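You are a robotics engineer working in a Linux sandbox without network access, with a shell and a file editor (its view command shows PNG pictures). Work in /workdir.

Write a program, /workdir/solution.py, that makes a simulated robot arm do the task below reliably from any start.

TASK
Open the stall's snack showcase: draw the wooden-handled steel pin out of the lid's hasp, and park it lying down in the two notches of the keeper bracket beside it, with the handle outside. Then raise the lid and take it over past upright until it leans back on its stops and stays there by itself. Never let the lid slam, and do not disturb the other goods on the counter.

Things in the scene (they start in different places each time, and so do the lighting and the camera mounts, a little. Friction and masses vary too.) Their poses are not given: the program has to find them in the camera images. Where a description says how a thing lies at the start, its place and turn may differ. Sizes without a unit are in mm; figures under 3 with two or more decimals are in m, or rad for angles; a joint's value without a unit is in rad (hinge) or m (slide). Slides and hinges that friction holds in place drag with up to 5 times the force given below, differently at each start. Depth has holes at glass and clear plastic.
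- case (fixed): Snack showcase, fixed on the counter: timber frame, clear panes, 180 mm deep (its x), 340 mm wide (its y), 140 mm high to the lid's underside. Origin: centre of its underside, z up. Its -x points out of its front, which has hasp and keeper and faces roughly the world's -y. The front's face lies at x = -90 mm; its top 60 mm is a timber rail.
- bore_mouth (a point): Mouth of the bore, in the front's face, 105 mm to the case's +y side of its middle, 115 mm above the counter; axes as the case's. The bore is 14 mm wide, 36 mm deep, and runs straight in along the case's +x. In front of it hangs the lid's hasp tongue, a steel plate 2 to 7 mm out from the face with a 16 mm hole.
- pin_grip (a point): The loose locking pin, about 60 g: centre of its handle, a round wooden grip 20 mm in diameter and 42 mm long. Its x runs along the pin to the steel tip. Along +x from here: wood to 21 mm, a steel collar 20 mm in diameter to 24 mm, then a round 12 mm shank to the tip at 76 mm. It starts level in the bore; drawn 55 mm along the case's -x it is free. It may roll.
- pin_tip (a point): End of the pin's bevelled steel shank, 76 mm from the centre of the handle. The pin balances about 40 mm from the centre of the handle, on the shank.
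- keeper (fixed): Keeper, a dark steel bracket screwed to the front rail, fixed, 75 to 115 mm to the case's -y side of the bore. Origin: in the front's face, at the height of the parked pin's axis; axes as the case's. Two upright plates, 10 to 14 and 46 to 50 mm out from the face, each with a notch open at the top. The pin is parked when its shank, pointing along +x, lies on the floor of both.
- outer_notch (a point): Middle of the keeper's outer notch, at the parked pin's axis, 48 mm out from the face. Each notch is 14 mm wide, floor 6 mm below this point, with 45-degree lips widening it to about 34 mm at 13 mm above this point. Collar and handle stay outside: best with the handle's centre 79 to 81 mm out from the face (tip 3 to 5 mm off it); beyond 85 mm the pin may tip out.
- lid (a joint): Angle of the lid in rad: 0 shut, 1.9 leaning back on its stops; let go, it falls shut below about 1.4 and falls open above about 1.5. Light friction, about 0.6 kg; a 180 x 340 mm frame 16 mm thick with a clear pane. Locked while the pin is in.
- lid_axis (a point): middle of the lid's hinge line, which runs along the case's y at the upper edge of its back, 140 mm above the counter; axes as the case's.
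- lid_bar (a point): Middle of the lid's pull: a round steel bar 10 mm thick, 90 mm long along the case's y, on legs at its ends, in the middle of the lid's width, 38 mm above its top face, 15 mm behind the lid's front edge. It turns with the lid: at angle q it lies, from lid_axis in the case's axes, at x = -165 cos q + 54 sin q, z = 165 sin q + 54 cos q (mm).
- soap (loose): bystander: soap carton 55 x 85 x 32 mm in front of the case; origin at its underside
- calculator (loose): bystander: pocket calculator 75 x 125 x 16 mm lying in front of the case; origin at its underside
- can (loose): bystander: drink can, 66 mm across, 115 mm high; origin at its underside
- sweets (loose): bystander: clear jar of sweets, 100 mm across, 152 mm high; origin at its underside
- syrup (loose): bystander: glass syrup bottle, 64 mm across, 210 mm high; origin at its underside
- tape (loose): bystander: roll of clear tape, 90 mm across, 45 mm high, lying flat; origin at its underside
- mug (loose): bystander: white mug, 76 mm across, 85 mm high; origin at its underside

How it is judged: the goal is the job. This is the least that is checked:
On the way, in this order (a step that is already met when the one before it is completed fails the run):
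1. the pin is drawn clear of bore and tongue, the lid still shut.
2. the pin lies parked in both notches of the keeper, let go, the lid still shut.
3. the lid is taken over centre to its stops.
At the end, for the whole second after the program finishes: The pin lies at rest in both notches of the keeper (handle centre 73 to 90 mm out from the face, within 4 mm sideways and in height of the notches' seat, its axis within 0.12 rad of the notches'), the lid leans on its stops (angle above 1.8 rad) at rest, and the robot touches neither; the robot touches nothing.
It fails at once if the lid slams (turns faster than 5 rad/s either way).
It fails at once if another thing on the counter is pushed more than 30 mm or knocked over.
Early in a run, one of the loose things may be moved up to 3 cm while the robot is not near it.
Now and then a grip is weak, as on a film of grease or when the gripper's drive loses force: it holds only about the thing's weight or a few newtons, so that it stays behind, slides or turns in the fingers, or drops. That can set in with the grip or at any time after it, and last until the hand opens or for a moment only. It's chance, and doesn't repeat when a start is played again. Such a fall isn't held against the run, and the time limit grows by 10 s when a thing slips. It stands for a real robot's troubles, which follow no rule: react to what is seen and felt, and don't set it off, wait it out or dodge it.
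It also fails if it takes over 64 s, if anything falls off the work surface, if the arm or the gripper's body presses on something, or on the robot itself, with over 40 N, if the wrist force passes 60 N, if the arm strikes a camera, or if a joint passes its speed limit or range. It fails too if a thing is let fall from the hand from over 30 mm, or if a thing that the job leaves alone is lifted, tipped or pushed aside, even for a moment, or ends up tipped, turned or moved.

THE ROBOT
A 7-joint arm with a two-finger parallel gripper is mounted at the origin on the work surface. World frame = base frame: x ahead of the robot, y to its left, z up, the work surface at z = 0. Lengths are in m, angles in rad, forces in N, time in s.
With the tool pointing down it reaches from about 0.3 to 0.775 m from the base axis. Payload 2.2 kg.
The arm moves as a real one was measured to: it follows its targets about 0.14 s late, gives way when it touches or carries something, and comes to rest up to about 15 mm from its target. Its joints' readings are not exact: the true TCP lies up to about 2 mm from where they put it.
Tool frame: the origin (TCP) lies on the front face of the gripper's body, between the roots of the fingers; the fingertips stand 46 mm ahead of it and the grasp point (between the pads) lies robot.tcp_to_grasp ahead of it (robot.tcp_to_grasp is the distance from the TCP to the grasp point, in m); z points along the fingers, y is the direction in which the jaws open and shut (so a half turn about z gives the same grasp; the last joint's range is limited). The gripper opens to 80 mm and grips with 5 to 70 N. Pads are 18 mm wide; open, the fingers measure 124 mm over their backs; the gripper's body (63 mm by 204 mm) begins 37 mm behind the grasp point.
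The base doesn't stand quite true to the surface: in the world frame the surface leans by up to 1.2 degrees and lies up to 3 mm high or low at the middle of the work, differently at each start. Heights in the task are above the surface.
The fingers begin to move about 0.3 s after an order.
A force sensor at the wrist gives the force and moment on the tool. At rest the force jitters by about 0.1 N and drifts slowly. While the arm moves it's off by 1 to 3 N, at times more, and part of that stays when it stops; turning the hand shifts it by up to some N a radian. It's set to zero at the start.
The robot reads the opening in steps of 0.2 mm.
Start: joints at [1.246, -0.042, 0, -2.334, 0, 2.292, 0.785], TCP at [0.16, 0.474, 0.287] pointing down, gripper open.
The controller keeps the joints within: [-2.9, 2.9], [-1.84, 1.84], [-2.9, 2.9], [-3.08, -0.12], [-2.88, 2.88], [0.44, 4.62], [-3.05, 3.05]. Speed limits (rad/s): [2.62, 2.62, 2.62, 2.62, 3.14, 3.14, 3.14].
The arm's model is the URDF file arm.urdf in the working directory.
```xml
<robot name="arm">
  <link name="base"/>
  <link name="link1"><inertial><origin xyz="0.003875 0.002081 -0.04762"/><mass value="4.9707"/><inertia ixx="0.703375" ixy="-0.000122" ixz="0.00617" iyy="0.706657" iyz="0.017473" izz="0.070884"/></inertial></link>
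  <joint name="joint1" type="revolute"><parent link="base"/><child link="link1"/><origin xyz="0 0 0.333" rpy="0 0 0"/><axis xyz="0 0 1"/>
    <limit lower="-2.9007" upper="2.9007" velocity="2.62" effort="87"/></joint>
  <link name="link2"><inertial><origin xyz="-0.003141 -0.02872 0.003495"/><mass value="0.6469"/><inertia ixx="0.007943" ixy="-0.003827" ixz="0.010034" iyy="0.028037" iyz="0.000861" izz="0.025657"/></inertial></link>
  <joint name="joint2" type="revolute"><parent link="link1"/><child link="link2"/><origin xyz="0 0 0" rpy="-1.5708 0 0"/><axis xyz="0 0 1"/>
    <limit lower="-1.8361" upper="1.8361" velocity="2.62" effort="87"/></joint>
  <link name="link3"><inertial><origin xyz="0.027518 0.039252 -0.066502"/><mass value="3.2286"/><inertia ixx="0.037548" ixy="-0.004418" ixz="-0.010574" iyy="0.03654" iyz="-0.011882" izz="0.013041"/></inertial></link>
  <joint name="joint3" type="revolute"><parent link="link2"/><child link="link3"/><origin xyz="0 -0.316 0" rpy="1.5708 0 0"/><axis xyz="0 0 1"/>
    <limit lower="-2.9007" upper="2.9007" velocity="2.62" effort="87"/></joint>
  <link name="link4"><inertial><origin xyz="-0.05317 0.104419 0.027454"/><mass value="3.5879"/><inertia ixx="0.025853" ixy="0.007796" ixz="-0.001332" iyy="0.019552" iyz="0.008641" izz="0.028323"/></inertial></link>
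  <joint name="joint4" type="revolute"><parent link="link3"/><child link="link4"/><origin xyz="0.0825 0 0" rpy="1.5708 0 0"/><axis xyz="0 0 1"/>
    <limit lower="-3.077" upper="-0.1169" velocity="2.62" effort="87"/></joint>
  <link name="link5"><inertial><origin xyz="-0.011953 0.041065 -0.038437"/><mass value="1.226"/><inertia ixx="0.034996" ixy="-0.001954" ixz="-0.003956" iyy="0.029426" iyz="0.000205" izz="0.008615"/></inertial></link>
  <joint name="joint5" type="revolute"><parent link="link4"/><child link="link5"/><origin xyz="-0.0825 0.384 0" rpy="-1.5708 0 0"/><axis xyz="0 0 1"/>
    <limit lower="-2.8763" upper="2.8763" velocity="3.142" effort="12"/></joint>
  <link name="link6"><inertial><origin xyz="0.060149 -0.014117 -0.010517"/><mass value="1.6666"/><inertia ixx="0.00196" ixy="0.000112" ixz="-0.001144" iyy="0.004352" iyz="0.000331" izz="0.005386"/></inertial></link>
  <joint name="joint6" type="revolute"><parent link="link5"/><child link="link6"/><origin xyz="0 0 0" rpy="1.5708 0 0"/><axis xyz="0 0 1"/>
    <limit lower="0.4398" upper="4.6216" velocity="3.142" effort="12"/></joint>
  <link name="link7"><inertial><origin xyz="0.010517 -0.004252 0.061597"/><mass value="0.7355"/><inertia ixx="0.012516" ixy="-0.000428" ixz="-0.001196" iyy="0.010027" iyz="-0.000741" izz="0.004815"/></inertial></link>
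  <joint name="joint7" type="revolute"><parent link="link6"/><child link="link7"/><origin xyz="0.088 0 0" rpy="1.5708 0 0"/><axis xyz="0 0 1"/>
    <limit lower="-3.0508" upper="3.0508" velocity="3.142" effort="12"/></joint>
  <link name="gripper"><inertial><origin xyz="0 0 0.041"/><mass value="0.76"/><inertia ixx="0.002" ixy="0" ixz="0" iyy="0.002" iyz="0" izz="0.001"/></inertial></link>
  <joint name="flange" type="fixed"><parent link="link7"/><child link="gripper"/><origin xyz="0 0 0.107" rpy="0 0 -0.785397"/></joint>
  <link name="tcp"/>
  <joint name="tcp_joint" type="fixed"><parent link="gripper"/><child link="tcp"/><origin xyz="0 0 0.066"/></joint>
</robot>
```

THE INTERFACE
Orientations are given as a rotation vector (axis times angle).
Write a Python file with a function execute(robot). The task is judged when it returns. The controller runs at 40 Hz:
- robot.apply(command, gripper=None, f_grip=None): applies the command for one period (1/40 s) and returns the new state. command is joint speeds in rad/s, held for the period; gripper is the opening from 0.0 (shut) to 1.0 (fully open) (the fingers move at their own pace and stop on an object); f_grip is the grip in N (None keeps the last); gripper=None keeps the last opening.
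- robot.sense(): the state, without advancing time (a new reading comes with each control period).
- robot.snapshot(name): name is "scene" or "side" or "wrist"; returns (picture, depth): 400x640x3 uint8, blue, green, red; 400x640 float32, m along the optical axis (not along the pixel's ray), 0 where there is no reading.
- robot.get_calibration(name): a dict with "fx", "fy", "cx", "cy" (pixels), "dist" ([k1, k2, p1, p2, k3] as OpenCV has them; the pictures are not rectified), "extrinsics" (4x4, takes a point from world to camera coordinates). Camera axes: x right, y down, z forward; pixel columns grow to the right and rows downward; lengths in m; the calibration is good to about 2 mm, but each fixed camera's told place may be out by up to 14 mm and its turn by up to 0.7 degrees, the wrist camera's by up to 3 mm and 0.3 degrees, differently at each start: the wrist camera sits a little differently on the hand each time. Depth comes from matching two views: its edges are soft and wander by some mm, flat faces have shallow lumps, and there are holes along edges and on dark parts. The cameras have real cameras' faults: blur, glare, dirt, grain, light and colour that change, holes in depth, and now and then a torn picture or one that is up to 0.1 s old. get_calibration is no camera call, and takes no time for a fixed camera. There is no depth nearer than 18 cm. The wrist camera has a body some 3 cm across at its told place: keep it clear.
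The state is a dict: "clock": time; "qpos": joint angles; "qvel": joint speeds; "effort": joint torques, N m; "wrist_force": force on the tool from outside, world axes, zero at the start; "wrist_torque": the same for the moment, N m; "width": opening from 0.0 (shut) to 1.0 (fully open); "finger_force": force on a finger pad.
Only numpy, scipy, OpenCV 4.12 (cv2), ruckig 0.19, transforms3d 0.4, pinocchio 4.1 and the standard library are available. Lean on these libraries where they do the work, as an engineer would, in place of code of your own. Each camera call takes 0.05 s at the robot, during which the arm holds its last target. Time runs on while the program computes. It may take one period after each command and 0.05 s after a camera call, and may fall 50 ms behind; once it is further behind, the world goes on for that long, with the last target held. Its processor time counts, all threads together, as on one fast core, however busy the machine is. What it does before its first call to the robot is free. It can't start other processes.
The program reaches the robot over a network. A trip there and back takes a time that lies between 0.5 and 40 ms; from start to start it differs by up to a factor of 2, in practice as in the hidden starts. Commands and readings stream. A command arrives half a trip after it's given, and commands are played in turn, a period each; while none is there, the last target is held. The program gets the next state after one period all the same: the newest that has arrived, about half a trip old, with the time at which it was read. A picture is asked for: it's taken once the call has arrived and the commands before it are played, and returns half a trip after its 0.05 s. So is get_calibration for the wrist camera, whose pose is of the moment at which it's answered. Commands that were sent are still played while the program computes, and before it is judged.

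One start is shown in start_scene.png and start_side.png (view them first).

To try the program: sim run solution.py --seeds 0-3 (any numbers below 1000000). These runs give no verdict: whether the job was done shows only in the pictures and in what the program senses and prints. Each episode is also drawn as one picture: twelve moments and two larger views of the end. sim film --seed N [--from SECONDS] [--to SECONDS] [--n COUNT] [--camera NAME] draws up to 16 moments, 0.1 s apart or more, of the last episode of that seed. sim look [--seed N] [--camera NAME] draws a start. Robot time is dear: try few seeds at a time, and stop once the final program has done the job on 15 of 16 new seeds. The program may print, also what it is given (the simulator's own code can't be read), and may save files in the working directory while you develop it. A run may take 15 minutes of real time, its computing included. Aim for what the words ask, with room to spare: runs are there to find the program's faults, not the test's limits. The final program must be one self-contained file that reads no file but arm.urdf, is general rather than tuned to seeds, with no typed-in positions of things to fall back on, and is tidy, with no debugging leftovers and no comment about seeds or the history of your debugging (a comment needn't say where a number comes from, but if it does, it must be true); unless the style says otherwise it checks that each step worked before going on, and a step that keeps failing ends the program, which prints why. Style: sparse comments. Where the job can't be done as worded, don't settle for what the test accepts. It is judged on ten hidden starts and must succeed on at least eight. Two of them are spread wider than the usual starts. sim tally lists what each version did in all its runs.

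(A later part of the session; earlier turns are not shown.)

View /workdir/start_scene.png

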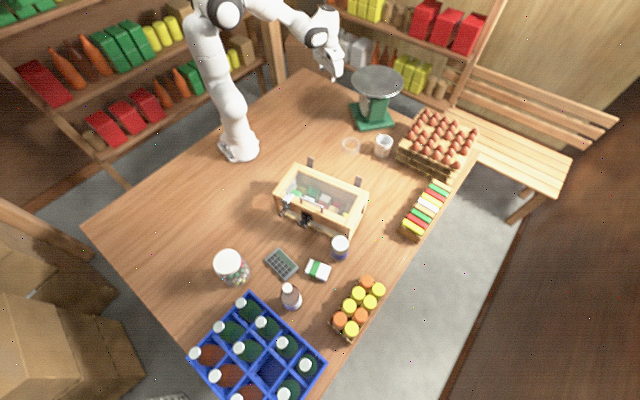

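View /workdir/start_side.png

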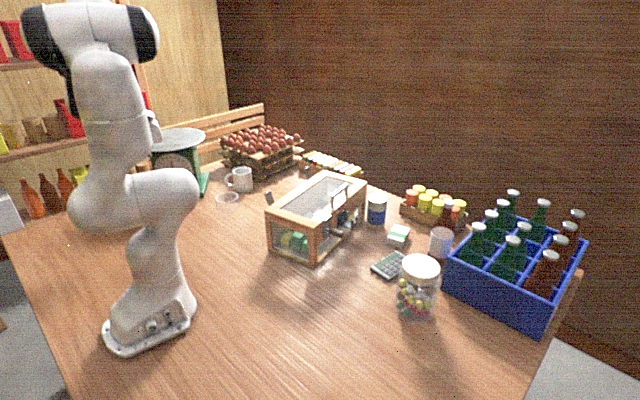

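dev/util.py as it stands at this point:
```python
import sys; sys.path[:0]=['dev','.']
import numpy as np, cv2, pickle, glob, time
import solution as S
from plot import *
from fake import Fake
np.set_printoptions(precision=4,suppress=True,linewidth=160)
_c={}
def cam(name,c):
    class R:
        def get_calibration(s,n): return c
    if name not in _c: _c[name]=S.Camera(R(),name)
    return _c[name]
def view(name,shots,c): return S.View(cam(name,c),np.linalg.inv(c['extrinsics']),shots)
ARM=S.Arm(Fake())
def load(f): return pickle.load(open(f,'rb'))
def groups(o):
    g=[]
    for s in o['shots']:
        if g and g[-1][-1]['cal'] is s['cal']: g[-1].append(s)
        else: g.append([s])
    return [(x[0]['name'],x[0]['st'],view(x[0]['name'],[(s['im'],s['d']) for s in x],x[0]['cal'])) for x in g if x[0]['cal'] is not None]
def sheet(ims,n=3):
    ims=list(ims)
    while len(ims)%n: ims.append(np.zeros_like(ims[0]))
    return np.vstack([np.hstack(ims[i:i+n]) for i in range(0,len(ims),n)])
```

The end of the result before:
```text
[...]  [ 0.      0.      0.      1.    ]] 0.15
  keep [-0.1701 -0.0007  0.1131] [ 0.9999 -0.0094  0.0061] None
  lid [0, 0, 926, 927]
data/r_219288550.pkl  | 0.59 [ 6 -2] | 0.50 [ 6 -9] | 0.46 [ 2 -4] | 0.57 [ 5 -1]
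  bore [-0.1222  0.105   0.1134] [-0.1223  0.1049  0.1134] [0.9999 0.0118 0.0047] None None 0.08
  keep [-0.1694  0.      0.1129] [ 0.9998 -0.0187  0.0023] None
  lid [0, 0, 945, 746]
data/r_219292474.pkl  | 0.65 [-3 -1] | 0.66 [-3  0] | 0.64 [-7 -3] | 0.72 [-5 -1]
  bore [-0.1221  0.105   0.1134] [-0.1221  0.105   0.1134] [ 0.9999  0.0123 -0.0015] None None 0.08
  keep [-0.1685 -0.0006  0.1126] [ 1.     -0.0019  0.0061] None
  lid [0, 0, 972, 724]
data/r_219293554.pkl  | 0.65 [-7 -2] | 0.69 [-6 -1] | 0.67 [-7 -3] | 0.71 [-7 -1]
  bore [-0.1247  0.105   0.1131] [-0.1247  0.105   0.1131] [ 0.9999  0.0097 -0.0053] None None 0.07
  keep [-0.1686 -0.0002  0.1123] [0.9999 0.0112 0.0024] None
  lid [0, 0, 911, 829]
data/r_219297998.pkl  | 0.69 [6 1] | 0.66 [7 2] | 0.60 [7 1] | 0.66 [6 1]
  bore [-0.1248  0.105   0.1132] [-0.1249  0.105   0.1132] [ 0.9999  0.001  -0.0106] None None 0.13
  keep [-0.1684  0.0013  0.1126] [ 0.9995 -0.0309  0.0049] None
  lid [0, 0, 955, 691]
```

```bash
cd /workdir; cat > dev/t6.py <<'E'
from util import *
def scores(v,handle,sig,c,pen,r,sides,R=36):
    a=np.linspace(0,2*np.pi,72,endpoint=False)
    rim=np.c_[np.full(72,-.021),r*np.cos(a),r*np.sin(a)]
    P=S.transform(np.linalg.inv(v.place)@handle,rim)
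    uv=cv2.projectPoints(P,np.zeros(3),np.zeros(3),v.camera.matrix,v.camera.dist)[0][:,0]
    tg=np.roll(uv,-1,0)-np.roll(uv,1,0); tg/=np.linalg.norm(tg,axis=1)[:,None]; n=tg[:,::-1]*[1,-1]
    g=np.log(v.picture.astype(np.float32)+10)
    m=g.mean(2,keepdims=True); g=cv2.GaussianBlur(m+sides*(g-m),(0,0),sig)
    gx=cv2.Sobel(g,-1,1,0)/8; gy=cv2.Sobel(g,-1,0,1)/8
    mag=np.sqrt((gx**2+gy**2).sum(2,keepdims=True))+c
    gx/=mag;gy/=mag
    sc=np.zeros((2*R+1,2*R+1))
    for (u,w),m,t in zip(uv.round().astype(int),n,tg):
        X=gx[w-R:w+R+1,u-R:u+R+1];Y=gy[w-R:w+R+1,u-R:u+R+1]
        sc+=(((X*m[0]+Y*m[1])**2).sum(2)-pen*((X*t[0]+Y*t[1])**2).sum(2))/72
    return sc
D=[]
for f in sorted(glob.glob('data/r_219*.pkl')):
    o=load(f); g=groups(o); D.append([(v,ARM.fk(st['qpos'])@np.linalg.inv(S.hand_on_pin(.4))) for n,st,v in g[4:8]])
for P in [(1.5,.01,0,.0098,1),(1.5,.01,1,.0098,1),(1.5,.01,1,.0102,1),(1.5,.01,1,.0102,3),(1.5,.02,1,.0102,3),(1.5,.02,1,.010,3),(2,.02,1,.0102,3),(2,.01,3,.0102,3),(1.5,.03,3,.0102,3),(1.5,.02,3,.0105,3),(1.5,.02,3,.0102,5)]:
    B=[];M=[];sp=[]
    for d in D:
        ps=[]
        for v,h in d:
            sc=scores(v,h,*P); _,b,_,p=cv2.minMaxLoc(sc); cv2.circle(sc,p,10,0,-1); B.append(b); M.append(sc.max()/b); ps.append(p)
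        ps=np.array(ps); sp.append(np.linalg.norm(ps-ps[0],axis=1).max())
    print(P,'best min %.2f mean %.2f  rival max %.2f mean %.2f'%(min(B),np.mean(B),max(M),np.mean(M)),np.round(sp,1))
E
python3 dev/t6.py
```

```text
(1.5, 0.01, 0, 0.0098, 1) best min 0.57 mean 0.70  rival max 0.83 mean 0.73 [2.  5.  3.  5.  5.4 1.4 3.6 2.2 1. ]
(1.5, 0.01, 1, 0.0098, 1) best min 0.46 mean 0.59  rival max 0.80 mean 0.62 [2.2 5.  5.  5.4 5.8 3.  5.  2.8 1.4]
(1.5, 0.01, 1, 0.0102, 1) best min 0.32 mean 0.51  rival max 1.00 mean 0.74 [ 2.2  2.8 10.3  7.3  6.3  8.2  4.   4.   6.1]
(1.5, 0.01, 1, 0.0102, 3) best min 0.33 mean 0.51  rival max 0.93 mean 0.74 [ 1.   3.2 10.3  7.3  6.3  2.8  4.   4.1  5.1]
(1.5, 0.02, 1, 0.0102, 3) best min 0.29 mean 0.44  rival max 0.94 mean 0.72 [1.  2.8 9.2 7.3 6.3 6.3 4.  3.  5.1]
(1.5, 0.02, 1, 0.01, 3) best min 0.34 mean 0.48  rival max 0.90 mean 0.66 [3.2 6.3 2.2 6.3 6.  3.2 2.2 1.4 2. ]
(2, 0.02, 1, 0.0102, 3) best min 0.28 mean 0.44  rival max 0.99 mean 0.74 [1.  2.8 8.1 7.3 6.3 7.2 4.  4.1 5.4]
(2, 0.01, 3, 0.0102, 3) best min -0.09 mean 0.25  rival max 0.97 mean 0.38 [ 4.5 12.2  2.   7.6  7.3  7.2  3.2  4.1  9.4]
(1.5, 0.03, 3, 0.0102, 3) best min -0.03 mean 0.20  rival max 0.98 mean 0.41 [5.7 2.8 4.1 8.2 6.3 6.1 4.  3.2 5.4]
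(1.5, 0.02, 3, 0.0105, 3) best min -0.10 mean 0.13  rival max 0.94 mean 0.38 [ 9.2  8.1 11.7 13.9  9.  15.2 13.   6.4  6.7]
(1.5, 0.02, 3, 0.0102, 5) best min -0.08 mean 0.20  rival max 0.87 mean 0.33 [1.  2.8 3.6 9.2 6.  2.2 2.2 4.1 5.7]
```

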